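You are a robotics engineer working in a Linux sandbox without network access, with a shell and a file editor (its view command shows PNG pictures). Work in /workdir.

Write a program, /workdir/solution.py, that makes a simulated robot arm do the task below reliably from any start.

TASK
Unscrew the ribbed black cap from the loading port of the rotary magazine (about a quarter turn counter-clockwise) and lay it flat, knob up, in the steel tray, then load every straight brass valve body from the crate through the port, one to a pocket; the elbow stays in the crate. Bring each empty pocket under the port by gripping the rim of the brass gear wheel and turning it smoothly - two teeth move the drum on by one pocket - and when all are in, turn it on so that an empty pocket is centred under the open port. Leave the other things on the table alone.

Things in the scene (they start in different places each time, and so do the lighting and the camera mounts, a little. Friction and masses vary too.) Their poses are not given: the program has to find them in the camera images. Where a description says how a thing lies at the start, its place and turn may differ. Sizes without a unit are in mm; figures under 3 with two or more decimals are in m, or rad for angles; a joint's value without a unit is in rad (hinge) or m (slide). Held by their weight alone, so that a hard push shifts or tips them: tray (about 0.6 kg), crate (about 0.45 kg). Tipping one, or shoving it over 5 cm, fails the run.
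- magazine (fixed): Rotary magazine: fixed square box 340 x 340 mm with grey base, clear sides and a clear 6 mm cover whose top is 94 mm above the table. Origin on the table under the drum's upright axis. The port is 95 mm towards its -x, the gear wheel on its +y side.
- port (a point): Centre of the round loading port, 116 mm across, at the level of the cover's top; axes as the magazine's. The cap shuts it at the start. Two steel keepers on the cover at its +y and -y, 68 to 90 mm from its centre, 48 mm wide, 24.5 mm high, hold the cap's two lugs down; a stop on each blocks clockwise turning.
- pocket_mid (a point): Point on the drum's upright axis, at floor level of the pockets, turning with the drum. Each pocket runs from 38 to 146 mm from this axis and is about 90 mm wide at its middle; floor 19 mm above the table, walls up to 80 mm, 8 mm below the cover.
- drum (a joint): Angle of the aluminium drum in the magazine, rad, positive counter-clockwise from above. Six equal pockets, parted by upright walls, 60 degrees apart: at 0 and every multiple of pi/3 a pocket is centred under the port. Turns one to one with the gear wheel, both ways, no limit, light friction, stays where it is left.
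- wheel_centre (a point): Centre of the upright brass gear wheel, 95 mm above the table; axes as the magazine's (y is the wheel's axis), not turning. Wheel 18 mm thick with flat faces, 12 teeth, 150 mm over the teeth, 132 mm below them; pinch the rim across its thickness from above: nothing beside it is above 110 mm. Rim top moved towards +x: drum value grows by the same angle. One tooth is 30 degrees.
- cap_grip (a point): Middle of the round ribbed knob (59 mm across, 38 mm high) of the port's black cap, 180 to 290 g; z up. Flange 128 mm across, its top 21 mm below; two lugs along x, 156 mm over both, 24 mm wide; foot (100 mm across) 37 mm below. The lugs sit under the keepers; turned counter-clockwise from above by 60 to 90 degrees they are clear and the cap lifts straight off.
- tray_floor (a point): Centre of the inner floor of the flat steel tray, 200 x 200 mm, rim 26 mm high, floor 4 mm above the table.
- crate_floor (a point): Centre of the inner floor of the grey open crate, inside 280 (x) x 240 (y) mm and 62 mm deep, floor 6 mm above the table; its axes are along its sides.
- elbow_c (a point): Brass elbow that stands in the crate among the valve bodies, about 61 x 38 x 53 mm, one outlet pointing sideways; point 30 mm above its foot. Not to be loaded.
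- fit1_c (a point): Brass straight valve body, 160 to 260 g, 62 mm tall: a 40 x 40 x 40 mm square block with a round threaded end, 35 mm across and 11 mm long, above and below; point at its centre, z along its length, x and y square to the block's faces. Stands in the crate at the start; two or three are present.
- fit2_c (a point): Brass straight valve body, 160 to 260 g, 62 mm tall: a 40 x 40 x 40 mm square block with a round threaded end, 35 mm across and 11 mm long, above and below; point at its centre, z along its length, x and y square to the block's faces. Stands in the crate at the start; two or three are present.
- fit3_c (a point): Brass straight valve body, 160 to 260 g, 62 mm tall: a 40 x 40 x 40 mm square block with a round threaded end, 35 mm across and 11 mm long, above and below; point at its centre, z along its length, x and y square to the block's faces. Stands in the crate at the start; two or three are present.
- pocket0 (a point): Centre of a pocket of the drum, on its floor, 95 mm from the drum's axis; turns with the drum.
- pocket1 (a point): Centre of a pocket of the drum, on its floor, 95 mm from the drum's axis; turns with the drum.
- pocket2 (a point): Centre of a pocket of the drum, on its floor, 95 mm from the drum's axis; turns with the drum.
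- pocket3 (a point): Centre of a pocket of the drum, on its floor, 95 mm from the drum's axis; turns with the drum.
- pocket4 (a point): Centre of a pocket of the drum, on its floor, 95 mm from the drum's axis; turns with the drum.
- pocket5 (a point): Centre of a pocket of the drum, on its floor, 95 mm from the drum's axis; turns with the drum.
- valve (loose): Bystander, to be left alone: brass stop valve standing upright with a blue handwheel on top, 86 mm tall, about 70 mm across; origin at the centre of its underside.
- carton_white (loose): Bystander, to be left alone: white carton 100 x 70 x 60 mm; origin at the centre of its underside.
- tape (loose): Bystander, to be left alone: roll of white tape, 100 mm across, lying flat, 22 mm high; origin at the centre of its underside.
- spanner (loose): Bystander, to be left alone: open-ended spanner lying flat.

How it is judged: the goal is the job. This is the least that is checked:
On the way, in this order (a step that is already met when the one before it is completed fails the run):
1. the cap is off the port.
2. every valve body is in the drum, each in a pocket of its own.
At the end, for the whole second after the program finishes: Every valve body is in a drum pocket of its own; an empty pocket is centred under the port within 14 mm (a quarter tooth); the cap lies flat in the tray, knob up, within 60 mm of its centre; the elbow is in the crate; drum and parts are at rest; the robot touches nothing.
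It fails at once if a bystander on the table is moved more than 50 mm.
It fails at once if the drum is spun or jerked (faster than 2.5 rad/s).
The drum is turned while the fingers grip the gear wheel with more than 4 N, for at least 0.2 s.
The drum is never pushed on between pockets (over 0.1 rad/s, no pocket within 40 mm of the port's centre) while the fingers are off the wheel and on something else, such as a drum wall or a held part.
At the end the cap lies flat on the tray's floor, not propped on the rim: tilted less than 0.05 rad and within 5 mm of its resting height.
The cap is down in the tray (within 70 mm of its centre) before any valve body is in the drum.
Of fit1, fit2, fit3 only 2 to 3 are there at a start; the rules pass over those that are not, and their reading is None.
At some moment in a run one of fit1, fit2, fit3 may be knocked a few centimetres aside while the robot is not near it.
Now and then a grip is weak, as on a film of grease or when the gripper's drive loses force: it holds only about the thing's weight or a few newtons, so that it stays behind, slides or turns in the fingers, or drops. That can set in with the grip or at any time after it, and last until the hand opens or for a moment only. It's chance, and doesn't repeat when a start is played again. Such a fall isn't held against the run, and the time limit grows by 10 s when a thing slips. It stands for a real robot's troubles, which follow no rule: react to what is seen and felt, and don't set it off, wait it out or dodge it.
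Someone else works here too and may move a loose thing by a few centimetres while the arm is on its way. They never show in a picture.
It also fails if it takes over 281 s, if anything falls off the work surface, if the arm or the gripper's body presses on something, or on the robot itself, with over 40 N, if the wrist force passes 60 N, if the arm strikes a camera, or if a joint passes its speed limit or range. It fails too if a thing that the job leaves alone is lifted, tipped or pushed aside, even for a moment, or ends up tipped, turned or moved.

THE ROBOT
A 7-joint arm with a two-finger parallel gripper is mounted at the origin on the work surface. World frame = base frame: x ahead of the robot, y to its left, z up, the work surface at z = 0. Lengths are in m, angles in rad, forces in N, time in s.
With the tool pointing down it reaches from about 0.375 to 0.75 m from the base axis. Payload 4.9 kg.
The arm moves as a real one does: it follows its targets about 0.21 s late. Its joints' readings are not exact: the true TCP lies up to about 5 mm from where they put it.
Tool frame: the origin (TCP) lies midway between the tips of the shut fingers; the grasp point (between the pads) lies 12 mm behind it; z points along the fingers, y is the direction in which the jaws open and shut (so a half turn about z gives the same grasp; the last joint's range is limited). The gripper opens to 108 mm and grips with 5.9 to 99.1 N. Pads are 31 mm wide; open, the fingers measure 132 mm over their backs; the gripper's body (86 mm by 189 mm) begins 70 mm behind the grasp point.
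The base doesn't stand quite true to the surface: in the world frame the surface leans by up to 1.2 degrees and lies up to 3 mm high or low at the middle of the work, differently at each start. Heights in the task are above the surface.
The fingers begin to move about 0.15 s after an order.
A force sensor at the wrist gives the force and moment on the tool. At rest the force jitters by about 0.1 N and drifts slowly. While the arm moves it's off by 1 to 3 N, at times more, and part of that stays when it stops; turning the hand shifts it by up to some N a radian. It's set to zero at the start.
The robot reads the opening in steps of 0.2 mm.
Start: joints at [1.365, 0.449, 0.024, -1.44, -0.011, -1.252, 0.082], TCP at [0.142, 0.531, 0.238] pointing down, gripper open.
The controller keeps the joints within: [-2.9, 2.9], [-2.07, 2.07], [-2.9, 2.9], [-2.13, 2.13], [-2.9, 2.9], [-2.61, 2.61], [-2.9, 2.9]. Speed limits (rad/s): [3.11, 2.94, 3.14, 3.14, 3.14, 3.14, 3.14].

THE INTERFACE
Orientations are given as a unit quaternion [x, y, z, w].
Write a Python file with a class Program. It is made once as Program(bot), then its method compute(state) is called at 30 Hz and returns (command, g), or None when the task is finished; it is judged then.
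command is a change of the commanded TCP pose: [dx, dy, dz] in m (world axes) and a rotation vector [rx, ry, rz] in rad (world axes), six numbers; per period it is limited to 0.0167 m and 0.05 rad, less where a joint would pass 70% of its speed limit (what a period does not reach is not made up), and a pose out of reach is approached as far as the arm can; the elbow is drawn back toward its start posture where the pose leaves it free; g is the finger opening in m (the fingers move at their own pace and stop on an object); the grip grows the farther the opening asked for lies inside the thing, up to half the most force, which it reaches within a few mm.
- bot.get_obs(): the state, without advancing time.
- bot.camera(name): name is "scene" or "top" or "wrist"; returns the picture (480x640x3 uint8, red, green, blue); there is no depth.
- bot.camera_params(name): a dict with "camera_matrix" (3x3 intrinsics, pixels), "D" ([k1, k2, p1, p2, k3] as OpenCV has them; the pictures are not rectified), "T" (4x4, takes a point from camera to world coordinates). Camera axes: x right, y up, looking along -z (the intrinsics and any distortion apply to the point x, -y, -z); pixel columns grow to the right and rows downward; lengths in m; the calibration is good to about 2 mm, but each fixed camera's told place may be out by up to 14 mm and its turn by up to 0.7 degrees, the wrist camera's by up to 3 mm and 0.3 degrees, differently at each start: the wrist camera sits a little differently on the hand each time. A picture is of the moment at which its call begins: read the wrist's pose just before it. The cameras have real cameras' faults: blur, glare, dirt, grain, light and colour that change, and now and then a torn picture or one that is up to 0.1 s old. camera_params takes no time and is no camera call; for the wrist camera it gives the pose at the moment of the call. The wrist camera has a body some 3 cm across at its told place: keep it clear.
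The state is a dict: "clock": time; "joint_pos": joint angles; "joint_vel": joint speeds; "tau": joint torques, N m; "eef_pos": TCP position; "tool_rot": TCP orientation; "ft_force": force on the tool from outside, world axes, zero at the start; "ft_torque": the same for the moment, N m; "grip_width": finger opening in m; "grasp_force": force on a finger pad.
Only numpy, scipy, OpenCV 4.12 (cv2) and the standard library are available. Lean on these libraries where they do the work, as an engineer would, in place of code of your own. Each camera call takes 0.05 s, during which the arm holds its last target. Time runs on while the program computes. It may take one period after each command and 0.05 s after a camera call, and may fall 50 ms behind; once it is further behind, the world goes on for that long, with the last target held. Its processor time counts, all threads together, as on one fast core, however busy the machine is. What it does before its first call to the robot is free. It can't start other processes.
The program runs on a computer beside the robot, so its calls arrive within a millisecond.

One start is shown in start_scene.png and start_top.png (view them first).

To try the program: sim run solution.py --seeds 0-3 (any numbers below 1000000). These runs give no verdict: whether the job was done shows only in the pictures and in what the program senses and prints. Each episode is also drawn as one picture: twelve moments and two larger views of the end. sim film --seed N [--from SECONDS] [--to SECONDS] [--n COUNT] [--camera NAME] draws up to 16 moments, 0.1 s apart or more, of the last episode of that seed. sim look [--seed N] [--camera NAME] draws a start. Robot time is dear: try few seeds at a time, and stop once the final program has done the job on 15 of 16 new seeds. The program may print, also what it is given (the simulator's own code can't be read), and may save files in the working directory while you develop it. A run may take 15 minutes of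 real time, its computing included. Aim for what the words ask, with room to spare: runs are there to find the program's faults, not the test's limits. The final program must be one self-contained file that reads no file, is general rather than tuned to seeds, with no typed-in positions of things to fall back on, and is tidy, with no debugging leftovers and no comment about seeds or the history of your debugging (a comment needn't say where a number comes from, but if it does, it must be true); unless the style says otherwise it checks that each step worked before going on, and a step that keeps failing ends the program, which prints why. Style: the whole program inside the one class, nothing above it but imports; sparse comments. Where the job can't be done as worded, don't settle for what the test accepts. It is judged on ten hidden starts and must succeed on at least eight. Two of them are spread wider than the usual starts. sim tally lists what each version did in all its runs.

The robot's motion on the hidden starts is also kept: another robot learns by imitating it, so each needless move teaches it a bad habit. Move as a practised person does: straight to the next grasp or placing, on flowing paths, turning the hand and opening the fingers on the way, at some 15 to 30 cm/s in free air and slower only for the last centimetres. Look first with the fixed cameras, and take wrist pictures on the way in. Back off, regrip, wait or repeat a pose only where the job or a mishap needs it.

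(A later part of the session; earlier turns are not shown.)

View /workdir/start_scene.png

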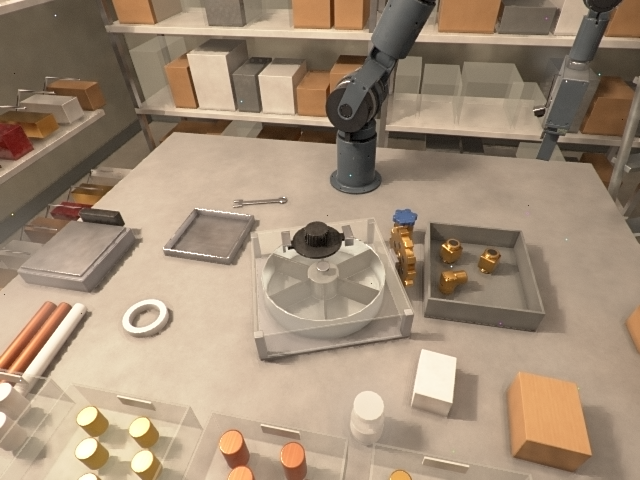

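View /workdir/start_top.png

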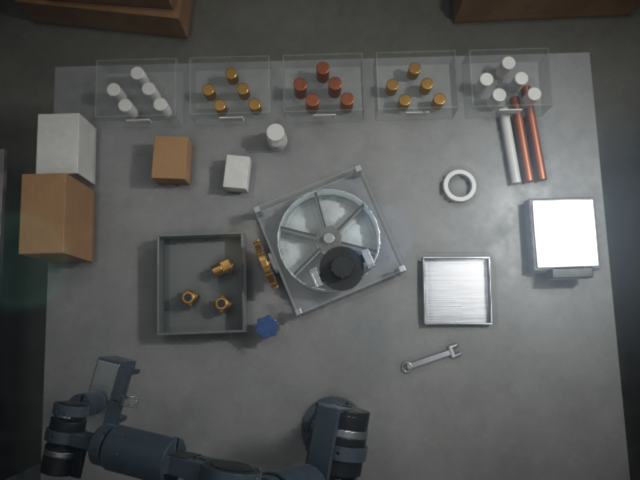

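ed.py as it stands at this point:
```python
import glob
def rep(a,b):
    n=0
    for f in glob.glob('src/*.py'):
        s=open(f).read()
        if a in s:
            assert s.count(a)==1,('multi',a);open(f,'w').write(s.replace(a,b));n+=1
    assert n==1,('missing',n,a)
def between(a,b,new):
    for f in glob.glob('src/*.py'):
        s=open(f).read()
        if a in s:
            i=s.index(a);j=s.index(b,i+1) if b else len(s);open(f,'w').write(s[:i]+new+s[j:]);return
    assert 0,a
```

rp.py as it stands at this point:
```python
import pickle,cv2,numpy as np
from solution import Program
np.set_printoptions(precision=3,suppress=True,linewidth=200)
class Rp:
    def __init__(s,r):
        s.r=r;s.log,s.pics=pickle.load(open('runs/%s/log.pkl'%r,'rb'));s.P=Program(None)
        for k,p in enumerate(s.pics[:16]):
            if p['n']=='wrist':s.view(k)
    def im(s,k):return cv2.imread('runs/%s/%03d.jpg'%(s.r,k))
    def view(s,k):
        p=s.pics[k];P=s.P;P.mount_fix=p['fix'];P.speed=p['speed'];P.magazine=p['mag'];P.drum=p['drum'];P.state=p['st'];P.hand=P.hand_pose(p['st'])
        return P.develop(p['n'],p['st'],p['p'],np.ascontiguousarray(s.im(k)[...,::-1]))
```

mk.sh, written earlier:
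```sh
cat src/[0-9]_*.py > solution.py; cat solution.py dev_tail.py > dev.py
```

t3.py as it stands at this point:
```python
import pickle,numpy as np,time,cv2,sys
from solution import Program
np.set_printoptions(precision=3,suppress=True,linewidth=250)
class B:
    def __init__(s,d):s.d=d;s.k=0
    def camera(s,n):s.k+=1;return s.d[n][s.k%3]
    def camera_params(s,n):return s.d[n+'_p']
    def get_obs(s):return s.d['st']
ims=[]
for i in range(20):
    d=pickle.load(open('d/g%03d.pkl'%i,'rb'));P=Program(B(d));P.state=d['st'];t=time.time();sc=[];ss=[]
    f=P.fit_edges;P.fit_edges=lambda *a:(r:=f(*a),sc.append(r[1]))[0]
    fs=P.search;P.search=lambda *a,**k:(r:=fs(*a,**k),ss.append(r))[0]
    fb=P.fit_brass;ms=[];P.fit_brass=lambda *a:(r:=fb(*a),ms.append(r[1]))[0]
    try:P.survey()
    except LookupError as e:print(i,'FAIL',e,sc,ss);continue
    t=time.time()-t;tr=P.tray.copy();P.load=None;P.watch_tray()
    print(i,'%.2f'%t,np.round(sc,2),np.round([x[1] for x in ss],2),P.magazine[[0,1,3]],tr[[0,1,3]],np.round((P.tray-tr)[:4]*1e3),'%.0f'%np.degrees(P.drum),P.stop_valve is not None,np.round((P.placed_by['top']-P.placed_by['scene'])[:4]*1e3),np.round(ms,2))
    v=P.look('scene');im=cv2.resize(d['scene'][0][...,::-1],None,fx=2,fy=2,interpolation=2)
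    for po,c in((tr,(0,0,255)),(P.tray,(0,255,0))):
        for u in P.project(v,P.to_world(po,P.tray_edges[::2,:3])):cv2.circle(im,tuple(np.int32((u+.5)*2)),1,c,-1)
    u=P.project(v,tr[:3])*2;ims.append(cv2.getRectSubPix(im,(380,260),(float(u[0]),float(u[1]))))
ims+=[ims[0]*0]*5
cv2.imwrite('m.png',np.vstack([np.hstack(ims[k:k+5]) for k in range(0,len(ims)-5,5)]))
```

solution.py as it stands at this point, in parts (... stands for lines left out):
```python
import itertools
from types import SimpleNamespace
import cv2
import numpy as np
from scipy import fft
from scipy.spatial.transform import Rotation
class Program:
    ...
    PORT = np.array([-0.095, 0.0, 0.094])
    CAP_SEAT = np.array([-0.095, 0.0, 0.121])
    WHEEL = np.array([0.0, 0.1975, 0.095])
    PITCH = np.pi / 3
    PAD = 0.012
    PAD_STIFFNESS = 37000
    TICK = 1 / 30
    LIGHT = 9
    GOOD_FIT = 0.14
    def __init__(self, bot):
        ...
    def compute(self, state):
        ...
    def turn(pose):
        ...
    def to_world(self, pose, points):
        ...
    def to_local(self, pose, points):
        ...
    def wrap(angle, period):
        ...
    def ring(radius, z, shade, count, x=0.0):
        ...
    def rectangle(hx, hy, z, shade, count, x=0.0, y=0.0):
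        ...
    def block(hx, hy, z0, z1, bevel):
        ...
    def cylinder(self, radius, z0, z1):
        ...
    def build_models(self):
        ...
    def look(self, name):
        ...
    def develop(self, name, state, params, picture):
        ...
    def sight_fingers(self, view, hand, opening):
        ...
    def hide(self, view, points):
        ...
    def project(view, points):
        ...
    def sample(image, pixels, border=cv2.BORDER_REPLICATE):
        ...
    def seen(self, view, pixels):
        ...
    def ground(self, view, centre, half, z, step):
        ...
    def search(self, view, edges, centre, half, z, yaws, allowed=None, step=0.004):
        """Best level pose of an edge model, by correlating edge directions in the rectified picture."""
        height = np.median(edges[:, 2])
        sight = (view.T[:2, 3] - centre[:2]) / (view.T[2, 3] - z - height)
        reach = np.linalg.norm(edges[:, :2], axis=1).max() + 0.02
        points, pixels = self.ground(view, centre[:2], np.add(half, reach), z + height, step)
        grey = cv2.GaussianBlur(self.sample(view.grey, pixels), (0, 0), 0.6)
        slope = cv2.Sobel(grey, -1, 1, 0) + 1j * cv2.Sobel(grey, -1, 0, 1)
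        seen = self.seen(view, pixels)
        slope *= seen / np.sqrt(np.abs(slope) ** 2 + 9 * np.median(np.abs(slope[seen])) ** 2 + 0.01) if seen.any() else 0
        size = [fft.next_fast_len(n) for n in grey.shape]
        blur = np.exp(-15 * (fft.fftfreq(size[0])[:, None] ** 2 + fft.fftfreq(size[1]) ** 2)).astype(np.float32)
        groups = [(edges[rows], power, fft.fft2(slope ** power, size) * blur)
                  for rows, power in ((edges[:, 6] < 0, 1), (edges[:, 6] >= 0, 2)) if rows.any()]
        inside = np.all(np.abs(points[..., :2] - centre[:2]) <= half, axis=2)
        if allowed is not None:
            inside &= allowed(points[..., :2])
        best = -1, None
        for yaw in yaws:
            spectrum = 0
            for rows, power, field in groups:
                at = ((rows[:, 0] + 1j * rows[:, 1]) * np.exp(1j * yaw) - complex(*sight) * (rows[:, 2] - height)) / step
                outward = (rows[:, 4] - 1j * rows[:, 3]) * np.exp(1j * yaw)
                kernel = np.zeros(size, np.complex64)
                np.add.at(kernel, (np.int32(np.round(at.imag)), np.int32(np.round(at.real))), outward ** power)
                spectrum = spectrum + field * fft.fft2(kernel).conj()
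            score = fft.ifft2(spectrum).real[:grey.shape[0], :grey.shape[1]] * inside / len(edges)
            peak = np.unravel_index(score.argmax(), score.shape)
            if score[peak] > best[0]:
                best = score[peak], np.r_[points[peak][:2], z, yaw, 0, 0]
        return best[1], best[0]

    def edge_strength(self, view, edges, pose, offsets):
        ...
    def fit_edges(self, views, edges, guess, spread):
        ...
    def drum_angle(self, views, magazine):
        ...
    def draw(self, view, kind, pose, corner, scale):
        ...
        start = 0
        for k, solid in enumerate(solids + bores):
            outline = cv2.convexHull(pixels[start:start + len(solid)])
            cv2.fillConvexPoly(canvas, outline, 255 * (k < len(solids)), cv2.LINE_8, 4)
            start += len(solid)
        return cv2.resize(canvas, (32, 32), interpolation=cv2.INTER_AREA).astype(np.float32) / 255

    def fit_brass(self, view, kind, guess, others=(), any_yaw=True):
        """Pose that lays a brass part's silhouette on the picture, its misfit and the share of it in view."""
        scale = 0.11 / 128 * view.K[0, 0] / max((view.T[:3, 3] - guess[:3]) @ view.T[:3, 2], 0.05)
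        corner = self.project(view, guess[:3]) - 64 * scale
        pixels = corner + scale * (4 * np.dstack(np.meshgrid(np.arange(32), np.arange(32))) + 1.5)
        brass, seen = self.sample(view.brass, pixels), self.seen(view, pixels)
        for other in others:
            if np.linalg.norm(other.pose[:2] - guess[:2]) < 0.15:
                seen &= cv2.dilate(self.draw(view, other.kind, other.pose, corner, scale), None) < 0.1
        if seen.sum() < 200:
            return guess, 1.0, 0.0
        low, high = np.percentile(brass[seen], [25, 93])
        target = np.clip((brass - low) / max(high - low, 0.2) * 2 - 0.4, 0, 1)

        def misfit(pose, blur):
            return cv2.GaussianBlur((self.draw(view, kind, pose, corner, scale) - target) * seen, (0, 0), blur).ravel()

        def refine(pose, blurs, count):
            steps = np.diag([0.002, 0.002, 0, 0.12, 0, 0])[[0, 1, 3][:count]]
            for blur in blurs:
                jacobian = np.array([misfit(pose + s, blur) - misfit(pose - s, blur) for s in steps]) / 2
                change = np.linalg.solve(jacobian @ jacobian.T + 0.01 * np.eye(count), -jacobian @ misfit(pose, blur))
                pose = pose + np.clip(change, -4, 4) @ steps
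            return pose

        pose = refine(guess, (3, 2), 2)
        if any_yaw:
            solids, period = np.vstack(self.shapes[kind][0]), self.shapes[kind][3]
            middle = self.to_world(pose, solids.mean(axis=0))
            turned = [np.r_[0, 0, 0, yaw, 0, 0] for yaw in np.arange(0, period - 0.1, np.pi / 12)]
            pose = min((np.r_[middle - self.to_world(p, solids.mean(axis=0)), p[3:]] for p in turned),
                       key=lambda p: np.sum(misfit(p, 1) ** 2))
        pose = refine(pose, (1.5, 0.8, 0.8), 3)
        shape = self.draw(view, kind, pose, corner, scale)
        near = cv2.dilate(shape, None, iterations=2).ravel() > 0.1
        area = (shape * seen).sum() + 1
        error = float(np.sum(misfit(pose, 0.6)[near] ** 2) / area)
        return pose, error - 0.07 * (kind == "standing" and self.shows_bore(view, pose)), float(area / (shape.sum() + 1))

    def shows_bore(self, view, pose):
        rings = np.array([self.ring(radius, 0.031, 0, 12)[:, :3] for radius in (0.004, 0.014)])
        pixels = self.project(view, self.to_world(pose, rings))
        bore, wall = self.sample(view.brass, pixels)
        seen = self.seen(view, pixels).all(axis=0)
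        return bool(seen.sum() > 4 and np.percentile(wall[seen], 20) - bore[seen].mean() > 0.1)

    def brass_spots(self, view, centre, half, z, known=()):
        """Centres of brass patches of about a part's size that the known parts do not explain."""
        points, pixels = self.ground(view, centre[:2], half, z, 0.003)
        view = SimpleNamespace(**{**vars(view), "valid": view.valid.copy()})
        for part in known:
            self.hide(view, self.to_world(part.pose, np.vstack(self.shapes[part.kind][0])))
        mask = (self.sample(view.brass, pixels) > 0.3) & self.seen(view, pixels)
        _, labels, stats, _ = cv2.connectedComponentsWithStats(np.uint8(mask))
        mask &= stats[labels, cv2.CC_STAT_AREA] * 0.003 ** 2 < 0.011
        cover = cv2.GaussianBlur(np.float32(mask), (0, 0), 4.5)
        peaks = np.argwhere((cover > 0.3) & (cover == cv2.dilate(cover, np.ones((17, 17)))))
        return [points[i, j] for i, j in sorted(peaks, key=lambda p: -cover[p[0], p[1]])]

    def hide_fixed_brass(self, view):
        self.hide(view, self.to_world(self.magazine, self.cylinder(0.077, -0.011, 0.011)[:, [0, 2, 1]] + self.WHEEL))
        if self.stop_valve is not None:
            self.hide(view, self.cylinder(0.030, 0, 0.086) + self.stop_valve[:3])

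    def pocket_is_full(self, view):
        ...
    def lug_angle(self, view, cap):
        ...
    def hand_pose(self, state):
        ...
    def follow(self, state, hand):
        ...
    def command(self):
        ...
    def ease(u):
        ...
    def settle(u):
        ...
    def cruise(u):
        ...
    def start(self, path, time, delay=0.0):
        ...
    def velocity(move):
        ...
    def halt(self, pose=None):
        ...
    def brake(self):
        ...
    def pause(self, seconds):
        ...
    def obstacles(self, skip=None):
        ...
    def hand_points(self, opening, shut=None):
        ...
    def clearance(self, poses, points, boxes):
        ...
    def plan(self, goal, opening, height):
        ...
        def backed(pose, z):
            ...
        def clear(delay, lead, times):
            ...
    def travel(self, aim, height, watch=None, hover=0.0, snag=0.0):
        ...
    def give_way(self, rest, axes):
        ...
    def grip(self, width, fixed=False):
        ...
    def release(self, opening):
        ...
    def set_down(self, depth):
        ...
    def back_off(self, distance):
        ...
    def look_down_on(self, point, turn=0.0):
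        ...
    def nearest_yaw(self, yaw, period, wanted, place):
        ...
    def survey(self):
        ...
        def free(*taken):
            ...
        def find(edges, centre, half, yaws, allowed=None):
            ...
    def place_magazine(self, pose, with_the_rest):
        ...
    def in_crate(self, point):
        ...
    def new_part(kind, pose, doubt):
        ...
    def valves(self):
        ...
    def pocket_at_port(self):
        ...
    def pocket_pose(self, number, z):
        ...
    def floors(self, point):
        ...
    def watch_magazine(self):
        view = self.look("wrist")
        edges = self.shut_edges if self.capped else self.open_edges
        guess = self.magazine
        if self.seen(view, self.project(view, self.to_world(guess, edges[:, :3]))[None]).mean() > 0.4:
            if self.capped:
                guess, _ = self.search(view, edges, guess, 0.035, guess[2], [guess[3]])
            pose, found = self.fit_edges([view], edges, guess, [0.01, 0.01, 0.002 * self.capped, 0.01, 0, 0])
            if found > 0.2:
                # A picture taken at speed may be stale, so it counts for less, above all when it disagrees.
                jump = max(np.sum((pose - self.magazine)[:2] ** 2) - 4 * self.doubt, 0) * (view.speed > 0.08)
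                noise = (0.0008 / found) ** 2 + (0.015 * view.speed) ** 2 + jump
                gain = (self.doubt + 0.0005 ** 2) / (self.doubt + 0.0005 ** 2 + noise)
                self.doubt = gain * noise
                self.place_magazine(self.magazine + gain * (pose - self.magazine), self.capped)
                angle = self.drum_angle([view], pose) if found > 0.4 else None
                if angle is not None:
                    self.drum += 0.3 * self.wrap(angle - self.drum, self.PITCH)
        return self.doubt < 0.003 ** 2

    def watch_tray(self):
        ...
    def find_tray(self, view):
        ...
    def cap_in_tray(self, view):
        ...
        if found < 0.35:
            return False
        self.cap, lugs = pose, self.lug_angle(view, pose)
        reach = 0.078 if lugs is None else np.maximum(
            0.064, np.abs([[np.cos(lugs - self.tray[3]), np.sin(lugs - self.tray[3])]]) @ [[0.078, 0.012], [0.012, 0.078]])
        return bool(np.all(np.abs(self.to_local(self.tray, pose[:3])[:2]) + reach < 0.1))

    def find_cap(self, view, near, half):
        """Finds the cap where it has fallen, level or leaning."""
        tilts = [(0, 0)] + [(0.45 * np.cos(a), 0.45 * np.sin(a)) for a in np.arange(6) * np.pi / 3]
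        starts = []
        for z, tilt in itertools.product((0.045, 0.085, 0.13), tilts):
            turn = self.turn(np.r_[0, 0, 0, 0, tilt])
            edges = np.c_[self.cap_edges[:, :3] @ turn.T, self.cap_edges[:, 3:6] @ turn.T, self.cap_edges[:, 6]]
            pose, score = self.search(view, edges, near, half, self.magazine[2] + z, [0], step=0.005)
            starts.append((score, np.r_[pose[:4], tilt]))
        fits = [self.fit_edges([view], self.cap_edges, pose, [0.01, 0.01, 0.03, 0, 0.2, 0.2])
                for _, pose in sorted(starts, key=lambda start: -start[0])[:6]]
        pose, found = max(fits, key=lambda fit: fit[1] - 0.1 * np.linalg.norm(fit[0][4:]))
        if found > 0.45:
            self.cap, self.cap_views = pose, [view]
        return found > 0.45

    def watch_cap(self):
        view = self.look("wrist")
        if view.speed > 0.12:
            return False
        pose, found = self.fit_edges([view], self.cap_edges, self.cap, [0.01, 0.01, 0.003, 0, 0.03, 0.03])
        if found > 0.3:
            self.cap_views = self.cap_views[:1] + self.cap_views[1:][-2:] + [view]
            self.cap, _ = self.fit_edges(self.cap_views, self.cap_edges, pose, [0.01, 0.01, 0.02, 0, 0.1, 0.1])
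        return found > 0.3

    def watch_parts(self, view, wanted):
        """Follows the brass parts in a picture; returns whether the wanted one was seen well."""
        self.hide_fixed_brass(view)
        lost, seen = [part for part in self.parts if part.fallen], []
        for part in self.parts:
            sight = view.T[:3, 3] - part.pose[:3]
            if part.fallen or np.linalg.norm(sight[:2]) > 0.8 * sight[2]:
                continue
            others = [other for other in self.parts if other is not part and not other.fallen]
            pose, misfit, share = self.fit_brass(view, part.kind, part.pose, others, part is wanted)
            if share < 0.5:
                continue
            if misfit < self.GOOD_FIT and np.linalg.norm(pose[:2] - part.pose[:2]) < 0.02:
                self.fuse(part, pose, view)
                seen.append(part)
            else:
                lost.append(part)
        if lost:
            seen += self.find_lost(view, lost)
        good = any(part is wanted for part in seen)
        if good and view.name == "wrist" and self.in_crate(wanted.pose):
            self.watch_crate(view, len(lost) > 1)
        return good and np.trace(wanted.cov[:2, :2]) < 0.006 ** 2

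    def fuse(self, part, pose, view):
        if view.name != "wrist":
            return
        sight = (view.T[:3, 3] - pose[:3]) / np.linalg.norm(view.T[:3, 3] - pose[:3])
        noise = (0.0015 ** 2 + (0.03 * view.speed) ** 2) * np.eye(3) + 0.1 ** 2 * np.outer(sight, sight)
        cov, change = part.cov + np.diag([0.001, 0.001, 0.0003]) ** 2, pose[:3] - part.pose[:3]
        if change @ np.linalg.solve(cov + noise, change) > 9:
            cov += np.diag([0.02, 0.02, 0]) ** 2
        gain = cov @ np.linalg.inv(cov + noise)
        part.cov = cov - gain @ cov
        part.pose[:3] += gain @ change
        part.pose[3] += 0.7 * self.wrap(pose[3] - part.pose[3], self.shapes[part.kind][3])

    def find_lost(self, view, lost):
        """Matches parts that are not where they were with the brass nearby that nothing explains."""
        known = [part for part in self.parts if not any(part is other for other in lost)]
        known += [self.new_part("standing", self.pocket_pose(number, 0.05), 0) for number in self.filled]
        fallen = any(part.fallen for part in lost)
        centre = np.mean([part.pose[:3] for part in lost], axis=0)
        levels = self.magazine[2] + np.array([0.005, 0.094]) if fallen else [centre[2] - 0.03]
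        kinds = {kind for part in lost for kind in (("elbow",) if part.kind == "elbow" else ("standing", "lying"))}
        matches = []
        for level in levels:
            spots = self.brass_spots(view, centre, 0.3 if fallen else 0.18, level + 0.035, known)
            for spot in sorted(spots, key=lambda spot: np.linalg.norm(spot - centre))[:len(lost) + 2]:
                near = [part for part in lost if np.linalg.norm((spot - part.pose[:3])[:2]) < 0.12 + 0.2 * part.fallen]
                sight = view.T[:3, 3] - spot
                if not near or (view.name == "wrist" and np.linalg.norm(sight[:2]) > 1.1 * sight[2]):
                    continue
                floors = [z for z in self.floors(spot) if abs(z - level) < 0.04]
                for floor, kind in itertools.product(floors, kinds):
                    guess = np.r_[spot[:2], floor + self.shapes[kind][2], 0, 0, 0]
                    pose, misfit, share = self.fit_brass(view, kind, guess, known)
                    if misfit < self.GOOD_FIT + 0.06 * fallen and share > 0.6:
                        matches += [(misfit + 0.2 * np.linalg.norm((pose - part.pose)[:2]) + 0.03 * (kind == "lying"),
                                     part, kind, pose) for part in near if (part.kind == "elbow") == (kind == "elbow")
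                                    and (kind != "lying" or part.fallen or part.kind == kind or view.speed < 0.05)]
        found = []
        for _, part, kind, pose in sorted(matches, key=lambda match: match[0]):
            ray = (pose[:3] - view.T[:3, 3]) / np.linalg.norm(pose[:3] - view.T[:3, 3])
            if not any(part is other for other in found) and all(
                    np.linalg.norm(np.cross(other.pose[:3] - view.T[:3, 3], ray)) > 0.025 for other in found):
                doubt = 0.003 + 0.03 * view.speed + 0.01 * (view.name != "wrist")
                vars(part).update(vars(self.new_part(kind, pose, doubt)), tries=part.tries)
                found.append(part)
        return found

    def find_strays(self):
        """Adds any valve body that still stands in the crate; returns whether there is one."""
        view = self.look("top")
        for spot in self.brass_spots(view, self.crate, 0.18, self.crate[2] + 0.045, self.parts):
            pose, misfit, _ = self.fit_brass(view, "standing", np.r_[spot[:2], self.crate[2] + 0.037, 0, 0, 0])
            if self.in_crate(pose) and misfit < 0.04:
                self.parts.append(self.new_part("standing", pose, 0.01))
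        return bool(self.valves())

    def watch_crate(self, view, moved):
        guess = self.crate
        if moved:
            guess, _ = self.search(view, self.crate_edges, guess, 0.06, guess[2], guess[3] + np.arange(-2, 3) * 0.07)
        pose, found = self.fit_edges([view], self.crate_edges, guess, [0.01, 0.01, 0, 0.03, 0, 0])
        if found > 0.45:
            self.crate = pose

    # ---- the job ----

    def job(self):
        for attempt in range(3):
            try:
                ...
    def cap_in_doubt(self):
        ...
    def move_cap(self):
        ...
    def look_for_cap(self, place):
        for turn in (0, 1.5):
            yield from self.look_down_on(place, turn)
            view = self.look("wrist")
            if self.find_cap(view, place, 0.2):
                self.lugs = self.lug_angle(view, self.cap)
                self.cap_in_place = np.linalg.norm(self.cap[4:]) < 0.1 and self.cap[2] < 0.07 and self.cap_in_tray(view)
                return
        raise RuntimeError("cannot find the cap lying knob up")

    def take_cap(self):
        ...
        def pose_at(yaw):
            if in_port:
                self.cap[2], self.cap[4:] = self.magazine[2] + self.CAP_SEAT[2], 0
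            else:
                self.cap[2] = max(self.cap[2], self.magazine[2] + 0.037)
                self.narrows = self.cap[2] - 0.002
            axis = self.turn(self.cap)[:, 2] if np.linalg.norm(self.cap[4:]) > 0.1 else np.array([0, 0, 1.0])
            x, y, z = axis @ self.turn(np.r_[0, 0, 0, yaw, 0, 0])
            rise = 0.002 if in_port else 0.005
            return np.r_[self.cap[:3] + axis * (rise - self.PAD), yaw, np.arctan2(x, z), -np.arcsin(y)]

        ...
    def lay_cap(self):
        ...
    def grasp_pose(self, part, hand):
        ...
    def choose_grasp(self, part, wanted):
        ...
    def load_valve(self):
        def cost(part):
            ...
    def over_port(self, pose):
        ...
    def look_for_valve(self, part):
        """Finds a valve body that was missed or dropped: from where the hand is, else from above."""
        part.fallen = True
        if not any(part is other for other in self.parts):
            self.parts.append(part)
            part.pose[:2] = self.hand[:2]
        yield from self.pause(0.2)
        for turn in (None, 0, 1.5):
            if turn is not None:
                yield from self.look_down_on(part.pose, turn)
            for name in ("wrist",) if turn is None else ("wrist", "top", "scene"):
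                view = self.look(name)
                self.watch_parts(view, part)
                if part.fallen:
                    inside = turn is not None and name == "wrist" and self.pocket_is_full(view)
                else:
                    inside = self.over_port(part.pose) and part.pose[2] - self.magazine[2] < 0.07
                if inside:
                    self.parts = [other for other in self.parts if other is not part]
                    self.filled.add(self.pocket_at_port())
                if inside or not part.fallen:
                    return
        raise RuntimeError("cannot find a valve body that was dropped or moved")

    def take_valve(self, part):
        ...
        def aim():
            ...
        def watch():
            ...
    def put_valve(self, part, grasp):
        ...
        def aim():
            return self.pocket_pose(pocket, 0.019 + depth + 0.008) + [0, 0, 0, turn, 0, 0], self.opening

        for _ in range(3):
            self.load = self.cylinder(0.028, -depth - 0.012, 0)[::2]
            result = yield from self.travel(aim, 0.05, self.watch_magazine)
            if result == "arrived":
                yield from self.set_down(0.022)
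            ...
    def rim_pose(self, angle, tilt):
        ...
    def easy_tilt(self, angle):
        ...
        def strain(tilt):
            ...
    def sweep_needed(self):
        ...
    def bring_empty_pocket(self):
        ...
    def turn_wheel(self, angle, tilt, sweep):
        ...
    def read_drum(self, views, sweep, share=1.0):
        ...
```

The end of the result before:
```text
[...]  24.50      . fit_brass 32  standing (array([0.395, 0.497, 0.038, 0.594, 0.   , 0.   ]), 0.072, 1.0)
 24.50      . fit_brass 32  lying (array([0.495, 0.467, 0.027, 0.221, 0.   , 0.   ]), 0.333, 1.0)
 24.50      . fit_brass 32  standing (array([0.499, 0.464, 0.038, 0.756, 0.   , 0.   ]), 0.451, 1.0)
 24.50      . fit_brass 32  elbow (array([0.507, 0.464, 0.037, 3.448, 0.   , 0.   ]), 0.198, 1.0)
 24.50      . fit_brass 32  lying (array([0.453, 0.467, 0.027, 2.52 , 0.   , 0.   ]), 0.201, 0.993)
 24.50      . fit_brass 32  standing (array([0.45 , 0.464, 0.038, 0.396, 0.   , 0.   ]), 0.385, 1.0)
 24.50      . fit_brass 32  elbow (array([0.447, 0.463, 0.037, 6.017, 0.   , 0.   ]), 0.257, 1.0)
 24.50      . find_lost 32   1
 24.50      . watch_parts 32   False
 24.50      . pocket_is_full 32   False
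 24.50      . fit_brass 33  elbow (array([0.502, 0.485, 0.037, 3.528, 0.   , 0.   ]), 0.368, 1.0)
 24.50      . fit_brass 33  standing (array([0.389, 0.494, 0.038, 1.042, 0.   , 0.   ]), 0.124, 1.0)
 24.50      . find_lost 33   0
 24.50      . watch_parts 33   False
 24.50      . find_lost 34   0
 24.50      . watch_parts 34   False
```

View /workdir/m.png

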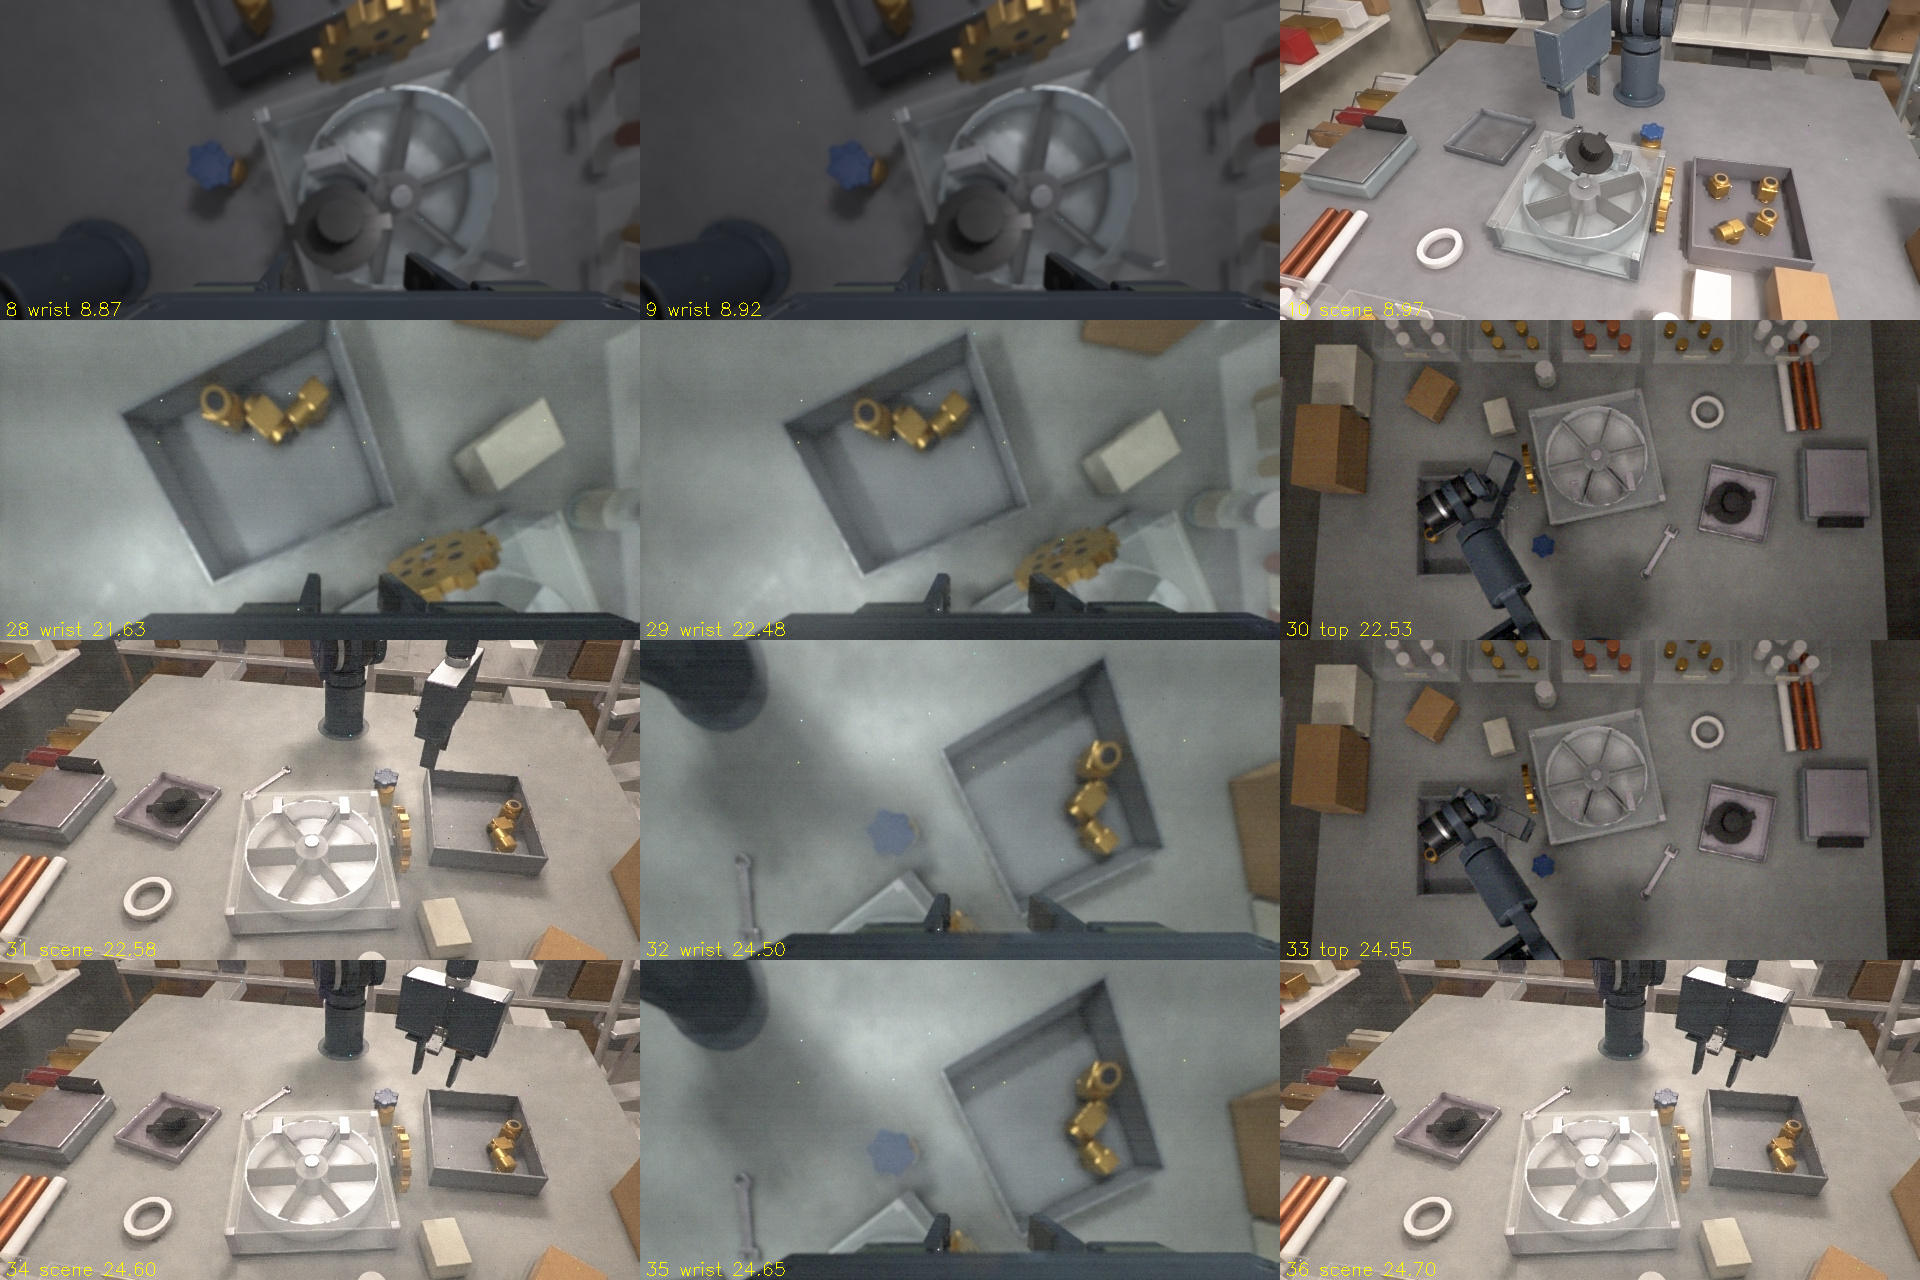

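```bash
cd /workdir; mv runs/45041 old/capkeep; mv runs/96275 old/cluster; python3 - <<'E'
from ed import *
between("    def draw(","    def fit_brass",'''    def window(self, view, point, span):
        """A square of the picture, span metres wide around a point, in cells of 3.4 mm."""
        scale = 0.00086 * view.K[0, 0] / max((view.T[:3, 3] - point[:3]) @ view.T[:3, 2], 0.05)
        cells = round(span / 0.00344)
        corner = self.project(view, point[:3]) - 2 * cells * scale
        pixels = corner + scale * (4 * np.dstack(np.meshgrid(np.arange(cells), np.arange(cells))) + 1.5)
        return SimpleNamespace(view=view, corner=corner, scale=scale, cells=cells,
                               brass=self.sample(view.brass, pixels), seen=self.seen(view, pixels))

    def draw(self, window, kind, pose):
        solids, bores = self.shapes[kind][:2]
        canvas = np.zeros((4 * window.cells, 4 * window.cells), np.uint8)
        pixels = self.project(window.view, self.to_world(pose, np.vstack(solids + bores)))
        pixels, start = np.int32((pixels - window.corner) * 16 / window.scale), 0
        for k, solid in enumerate(solids + bores):
            outline = cv2.convexHull(pixels[start:start + len(solid)])
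            cv2.fillConvexPoly(canvas, outline, 255 * (k < len(solids)), cv2.LINE_8, 4)
            start += len(solid)
        return np.float32(cv2.resize(canvas, window.brass.shape, interpolation=cv2.INTER_AREA)) / 255

    def uncovered(self, window, parts):
        return np.all([window.seen] + [cv2.dilate(self.draw(window, part.kind, part.pose), None) < 0.1
                                       for part in parts], axis=0)

    def turned(self, kind, point):
        """A brass part in each of its turns, with the middle of its bulk over a point."""
        middle = np.vstack(self.shapes[kind][0]).mean(axis=0) * [1, 1, 0]
        poses = [np.r_[point[:3], yaw, 0, 0] for yaw in np.arange(0, self.shapes[kind][3] - 0.1, np.pi / 12)]
        return [np.r_[self.to_world(pose, -middle), pose[3:]] for pose in poses]

    def hypotheses(self, view, kind, point, known):
        """The two poses near a point in which a part covers the most brass and the least else."""
        window = self.window(view, point, 0.11)
        worth = np.float32(np.clip((window.brass - 0.3) / 0.15, -1, 1) * self.uncovered(window, known))
        ranked = []
        for pose in self.turned(kind, point):
            shape = self.draw(window, kind, pose)
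            template = shape - 0.3 * (cv2.dilate(shape, None) - shape)
            _, score, _, cell = cv2.minMaxLoc(cv2.matchTemplate(np.pad(worth, 4), template, cv2.TM_CCORR))
            ranked.append((score, pose, np.subtract(cell, 4) * 4 * window.scale))
        slope = (self.project(view, point[:3] + 0.001 * np.eye(3)[:2]) - self.project(view, point[:3])).T / 0.001
        return [pose + np.r_[np.linalg.solve(slope, pixels), 0, 0, 0, 0]
                for _, pose, pixels in sorted(ranked, key=lambda entry: -entry[0])[:2]]

''')
between("        scale = 0.11 / 128","        if seen.sum() < 200",'''        window = self.window(view, guess, 0.11)
        brass, seen = window.brass, self.uncovered(window, others)
''')
rep("(self.draw(view, kind, pose, corner, scale) - target)","(self.draw(window, kind, pose) - target)")
rep("shape = self.draw(view, kind, pose, corner, scale)","shape = self.draw(window, kind, pose)")
between("            solids, period = np.vstack","        pose = refine(pose, (1.5",'''            middle = self.to_world(pose, np.vstack(self.shapes[kind][0]).mean(axis=0) * [1, 1, 0])
            pose = min(self.turned(kind, middle), key=lambda p: np.sum(misfit(p, 1) ** 2))
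''')
between("        view = SimpleNamespace(**{**vars(view)","    def hide_fixed_brass",'''        view = SimpleNamespace(**{**vars(view), "valid": view.valid.copy()})
        for part in known:
            self.hide(view, self.to_world(part.pose, np.vstack(self.shapes[part.kind][0])))
        mask = (self.sample(view.brass, pixels) > 0.3) & self.seen(view, pixels)
        _, labels, stats, _ = cv2.connectedComponentsWithStats(np.uint8(mask))
        mask &= stats[labels, cv2.CC_STAT_AREA] * 0.003 ** 2 < 0.014
        cover, spots = cv2.GaussianBlur(np.float32(mask), (0, 0), 4.5), []
        while cover.max() > least and len(spots) < 12:
            cell = np.unravel_index(cover.argmax(), cover.shape)
            spots.append(points[cell])
            cv2.circle(cover, (int(cell[1]), int(cell[0])), round(spacing / 0.003), 0, -1)
        return spots

''')
rep("def brass_spots(self, view, centre, half, z, known=()):","def brass_spots(self, view, centre, half, z, known=(), spacing=0.045, least=0.35):")
between("    def find_lost","    def find_strays",'''    def find_lost(self, view, lost):
        """Places the parts that are not where they were so that together they explain the most brass."""
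        known = [part for part in self.parts if not any(part is other for other in lost)]
        known += [self.new_part("standing", self.pocket_pose(number, 0.05), 0) for number in self.filled]
        fallen, centre = any(part.fallen for part in lost), np.mean([part.pose[:3] for part in lost], axis=0)

        def may_be(part, kind, point):
            sight = view.T[:3, 3] - point[:3]
            return ((kind == part.kind or ("elbow" not in (kind, part.kind) and (part.fallen or view.speed < 0.1)))
                    and np.linalg.norm(point[:2] - part.pose[:2]) < (0.32 if part.fallen else 0.12)
                    and (view.name != "wrist" or np.linalg.norm(sight[:2]) < 1.1 * sight[2]))

        pool = []
        for level in self.magazine[2] + np.array([0.005, 0.094]) if fallen else [centre[2] - 0.03]:
            for spot in self.brass_spots(view, centre, 0.3 if fallen else 0.18, level + 0.035, known, 0.026, 0.4):
                for floor, kind in itertools.product(self.floors(spot), self.shapes):
                    if abs(floor - level) < 0.04 and any(may_be(part, kind, spot) for part in lost):
                        point = np.r_[spot[:2], floor + self.shapes[kind][2]]
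                        pool += [self.new_part(kind, pose, 0) for pose in self.hypotheses(view, kind, point, known)]
        if not pool:
            return []
        places = np.array([option.pose[:3] for option in pool])
        window = self.window(view, (places.min(axis=0) + places.max(axis=0)) / 2, 1.3 * np.ptp(places, axis=0).max() + 0.12)
        worth = (np.clip((window.brass - 0.3) / 0.15, -1, 1) * self.uncovered(window, known)).ravel()
        shapes = np.array([self.draw(window, option.kind, option.pose).ravel() for option in pool])
        unit = np.median(shapes.sum(axis=1)) + 1
        shared = (shapes * np.maximum(worth, 0)) @ shapes.T / unit
        shared += np.linalg.norm(places[:, None] - places, axis=2) < 0.033
        gains = shapes @ worth / unit + [0.25 * (o.kind == "standing" and self.shows_bore(view, o.pose)) for o in pool]
        choices = []
        for part in lost:
            merits = {k: gains[k] - 0.35 - (0.5 if part.fallen else 2) * np.linalg.norm(places[k, :2] - part.pose[:2])
                      for k, option in enumerate(pool) if may_be(part, option.kind, option.pose)}
            choices.append(sorted(merits.items(), key=lambda item: -item[1])[:60 // len(lost) ** 2 + 5] + [(None, 0)])

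        def total(choice):
            taken = [k for k, _ in choice if k is not None]
            return sum(merit for _, merit in choice) - sum(shared[pair] for pair in itertools.combinations(taken, 2))

        matched = [(part, pool[k]) for part, (k, _) in zip(lost, max(itertools.product(*choices), key=total)) if k is not None]
        found = []
        for part, option in matched:
            others = known + [other for _, other in matched if other is not option]
            option.pose, misfit, share = self.fit_brass(view, option.kind, option.pose, others)
            if misfit < self.GOOD_FIT + 0.06 * fallen and share > 0.55:
                doubt = 0.003 + 0.03 * view.speed + 0.01 * (view.name != "wrist")
                vars(part).update(vars(self.new_part(option.kind, option.pose, doubt)), tries=part.tries)
                found.append(part)
        return found

''')
rep("""            if part.fallen or np.linalg.norm(sight[:2]) > 0.8 * sight[2]:""","""            if part.fallen or view.name != "wrist" or np.linalg.norm(sight[:2]) > 0.8 * sight[2]:""")
rep("""        if view.name != "wrist":
            return
        sight = (view""","""        sight = (view""")
between("    def find_cap","    def watch_cap",'''    def find_cap(self, view, near):
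        """Finds the cap where it has fallen, level or leaning."""
        tilts = [(0, 0)] + [(0.4 * np.cos(a), 0.4 * np.sin(a)) for a in np.arange(6) * np.pi / 3]
        starts, scene = [], self.look("scene")
        for z, tilt in itertools.product((0.045, 0.085, 0.13), tilts):
            turn = self.turn(np.r_[0, 0, 0, 0, tilt])
            edges = np.c_[self.cap_edges[:, :3] @ turn.T, self.cap_edges[:, 3:6] @ turn.T, self.cap_edges[:, 6]]
            pose, score = self.search(view, edges, near, 0.2, self.magazine[2] + z, [0], step=0.005)
            if pose[2] > self.floors(pose)[-1] + 0.025:
                starts.append((score, np.r_[pose[:4], tilt]))
        fits = []
        for _, pose in sorted(starts, key=lambda start: -start[0])[:8]:
            views = [view, scene] if self.floors(pose)[-1] > self.magazine[2] + 0.05 else [view]
            pose, _ = self.fit_edges(views, self.cap_edges, pose, [0.01, 0.01, 0.01, 0, 0.15, 0.15])
            found = self.fit_edges([view], self.cap_edges, pose, [0.001, 0.001, 0, 0, 0, 0])[1]
            fits.append((found - 0.1 * np.linalg.norm(pose[4:]), pose, views))
        found, pose, views = max(fits, key=lambda fit: fit[0], default=(0, None, None))
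        if found > 0.42:
            self.cap, self.cap_views = pose, views
        return found > 0.42

''')
rep("self.cap_views = self.cap_views[:1] + self.cap_views[1:][-2:] + [view]","self.cap_views = self.cap_views[:2] + self.cap_views[2:][-2:] + [view]")
rep("self.find_cap(view, place, 0.2)","self.find_cap(view, place)")
rep("self.cap[2] = max(self.cap[2], self.magazine[2] + 0.037)","self.cap[2] = max(self.cap[2], self.floors(self.cap)[-1] + 0.034)")
between("        part.fallen = True\n","            for name in (\"wrist\",) if",'''        part.fallen = True
        if not any(part is other for other in self.parts):
            self.parts.append(part)
        yield from self.pause(0.2)
        for turn in (None, 0, 0, 1.5):
            if turn is not None:
                spots = self.brass_spots(view, part.pose, 0.25, self.magazine[2] + 0.03, self.known_parts())
                yield from self.look_down_on(min(spots, key=lambda s: np.linalg.norm(s - part.pose[:3]), default=part.pose), turn)
''')
rep("""            for name in ("wrist",) if turn is None else ("wrist", "top", "scene"):
                view = self.look(name)
                self.watch_parts(view, part)
                if part.fallen:
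                    inside = turn is not None and name == "wrist" and self.pocket_is_full(view)
""","""            view = self.look("wrist")
            for name in ("wrist",) if turn is None else ("wrist", "top", "scene"):
                self.watch_parts(view if name == "wrist" else self.look(name), part)
                if part.fallen:
                    inside = turn is not None and self.pocket_is_full(view)
""")
rep("self.known_parts())","[p for p in self.parts if not p.fallen])")
rep("""        for turn in (None, 0, 0, 1.5):
""","""        view = None
        for turn in (None, 0, 0.8, 0.8):
""")
rep("""            result = yield from self.travel(aim, 0.05, self.watch_magazine)
""","""            result = yield from self.travel(aim, 0.05, self.watch_magazine)
            part.pose[:2] = self.hand[:2]
""")
E
sh mk.sh; cat > t5.py <<'E'
from rp import *
import time,copy
R=Rp('../old/cluster');P=R.P;ims=[]
def ov(R,k,v,parts):
    im=cv2.resize(R.im(k),None,fx=3,fy=3,interpolation=2)
    for p in parts:
        for so in P.shapes[p.kind][0]+P.shapes[p.kind][1]:cv2.polylines(im,[cv2.convexHull(np.int32((P.project(v,P.to_world(p.pose,so))+.5)*3))],1,dict(standing=(255,0,0),lying=(0,255,0),elbow=(0,0,255))[p.kind])
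    u=P.project(v,np.array([.46,.47,.04]))*3;return cv2.getRectSubPix(im,(480,480),(float(u[0]),float(u[1])))
for k in(28,29,32,35):
    v=R.view(k);P.crate=np.r_[.425,.405,.001,.04,0,0];P.stop_valve=None
    P.parts=[P.new_part('elbow',np.r_[.512,.466,.037,3.55,0,0],.003),P.new_part('standing',np.r_[.395,.47,.038,.8,0,0],.003),P.new_part('standing',np.r_[.47,.26,.038,0,0,0],.003)];P.parts[2].fallen=True
    t=time.time();print(P.watch_parts(v,P.parts[2]),time.time()-t,[(p.kind,p.pose[:4],p.fallen) for p in P.parts]);ims.append(ov(R,k,v,P.parts))
R=Rp('../old/capkeep');P=R.P;v=R.view(9);sv=R.view(10);P.look=lambda n:sv;P.crate=np.r_[.5,.35,0,0,0,0];t=time.time();print(P.find_cap(v,np.r_[.467,-.069,0]),P.cap,time.time()-t);i2=[]
for k,w in((9,v),(10,sv)):
    im=cv2.resize(R.im(k),None,fx=4,fy=4,interpolation=2)
    for u in P.project(w,P.to_world(P.cap,P.cap_edges[:,:3])):cv2.circle(im,tuple(np.int32((u+.5)*4)),2,(0,255,0),-1)
    u=P.project(w,P.cap[:3])*4;i2.append(cv2.getRectSubPix(im,(960,480),(float(u[0]),float(u[1]))))
cv2.imwrite('m.png',np.vstack([np.hstack(ims),np.hstack(i2)]))
E
OMP_NUM_THREADS=1 python3 t5.py; sed -i 's/P.load=None;P.watch_tray()/P.load=None/' t3.py; OMP_NUM_THREADS=1 python3 - <<'E'
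s=open('t3.py').read().replace("'m.png'","'m2.png'").replace("print(i,'%.2f'%t,","print(len(P.parts)-1,end=' ');(i,")
exec(s)
E
```

View /workdir/m.png

```text
True 0.5776283740997314 [('elbow', array([0.511, 0.465, 0.037, 3.577]), False), ('standing', array([0.391, 0.497, 0.038, 0.851]), False), ('lying', array([0.44 , 0.47 , 0.027, 2.187]), False)]
True 0.5280818939208984 [('elbow', array([0.512, 0.466, 0.037, 3.594]), False), ('standing', array([0.392, 0.497, 0.038, 0.86 ]), False), ('lying', array([0.441, 0.47 , 0.027, 2.197]), False)]
True 0.34847021102905273 [('elbow', array([0.512, 0.465, 0.037, 3.567]), False), ('standing', array([0.393, 0.498, 0.038, 0.785]), False), ('lying', array([0.443, 0.47 , 0.027, 2.191]), False)]
True 0.3619198799133301 [('elbow', array([0.513, 0.465, 0.037, 3.567]), False), ('standing', array([0.393, 0.498, 0.038, 0.797]), False), ('lying', array([0.443, 0.471, 0.027, 2.17 ]), False)]
True [ 0.474 -0.037  0.127  0.     0.25   0.235] 0.23498868942260742
2 3 3 3 2 2 3 2 2 2 2 11 FAIL brass parts [0.7777987768593466, 0.754873573692895, 0.8085059405397634] [(array([ 0.545, -0.113,  0.   ,  0.   ,  0.   ,  0.   ]), np.float32(0.45829204)), (array([ 0.542, -0.111,  0.   ,  0.218,  0.   ,  0.   ]), np.float32(0.35401955)), (array([0.423, 0.353, 0.   , 0.06 , 0.   , 0.   ]), np.float32(0.43065122)), (array([ 0.507, -0.423,  0.   ,  0.18 ,  0.   ,  0.   ]), np.float32(0.50262326))]
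2 3 3 2 3 2 3 2
```

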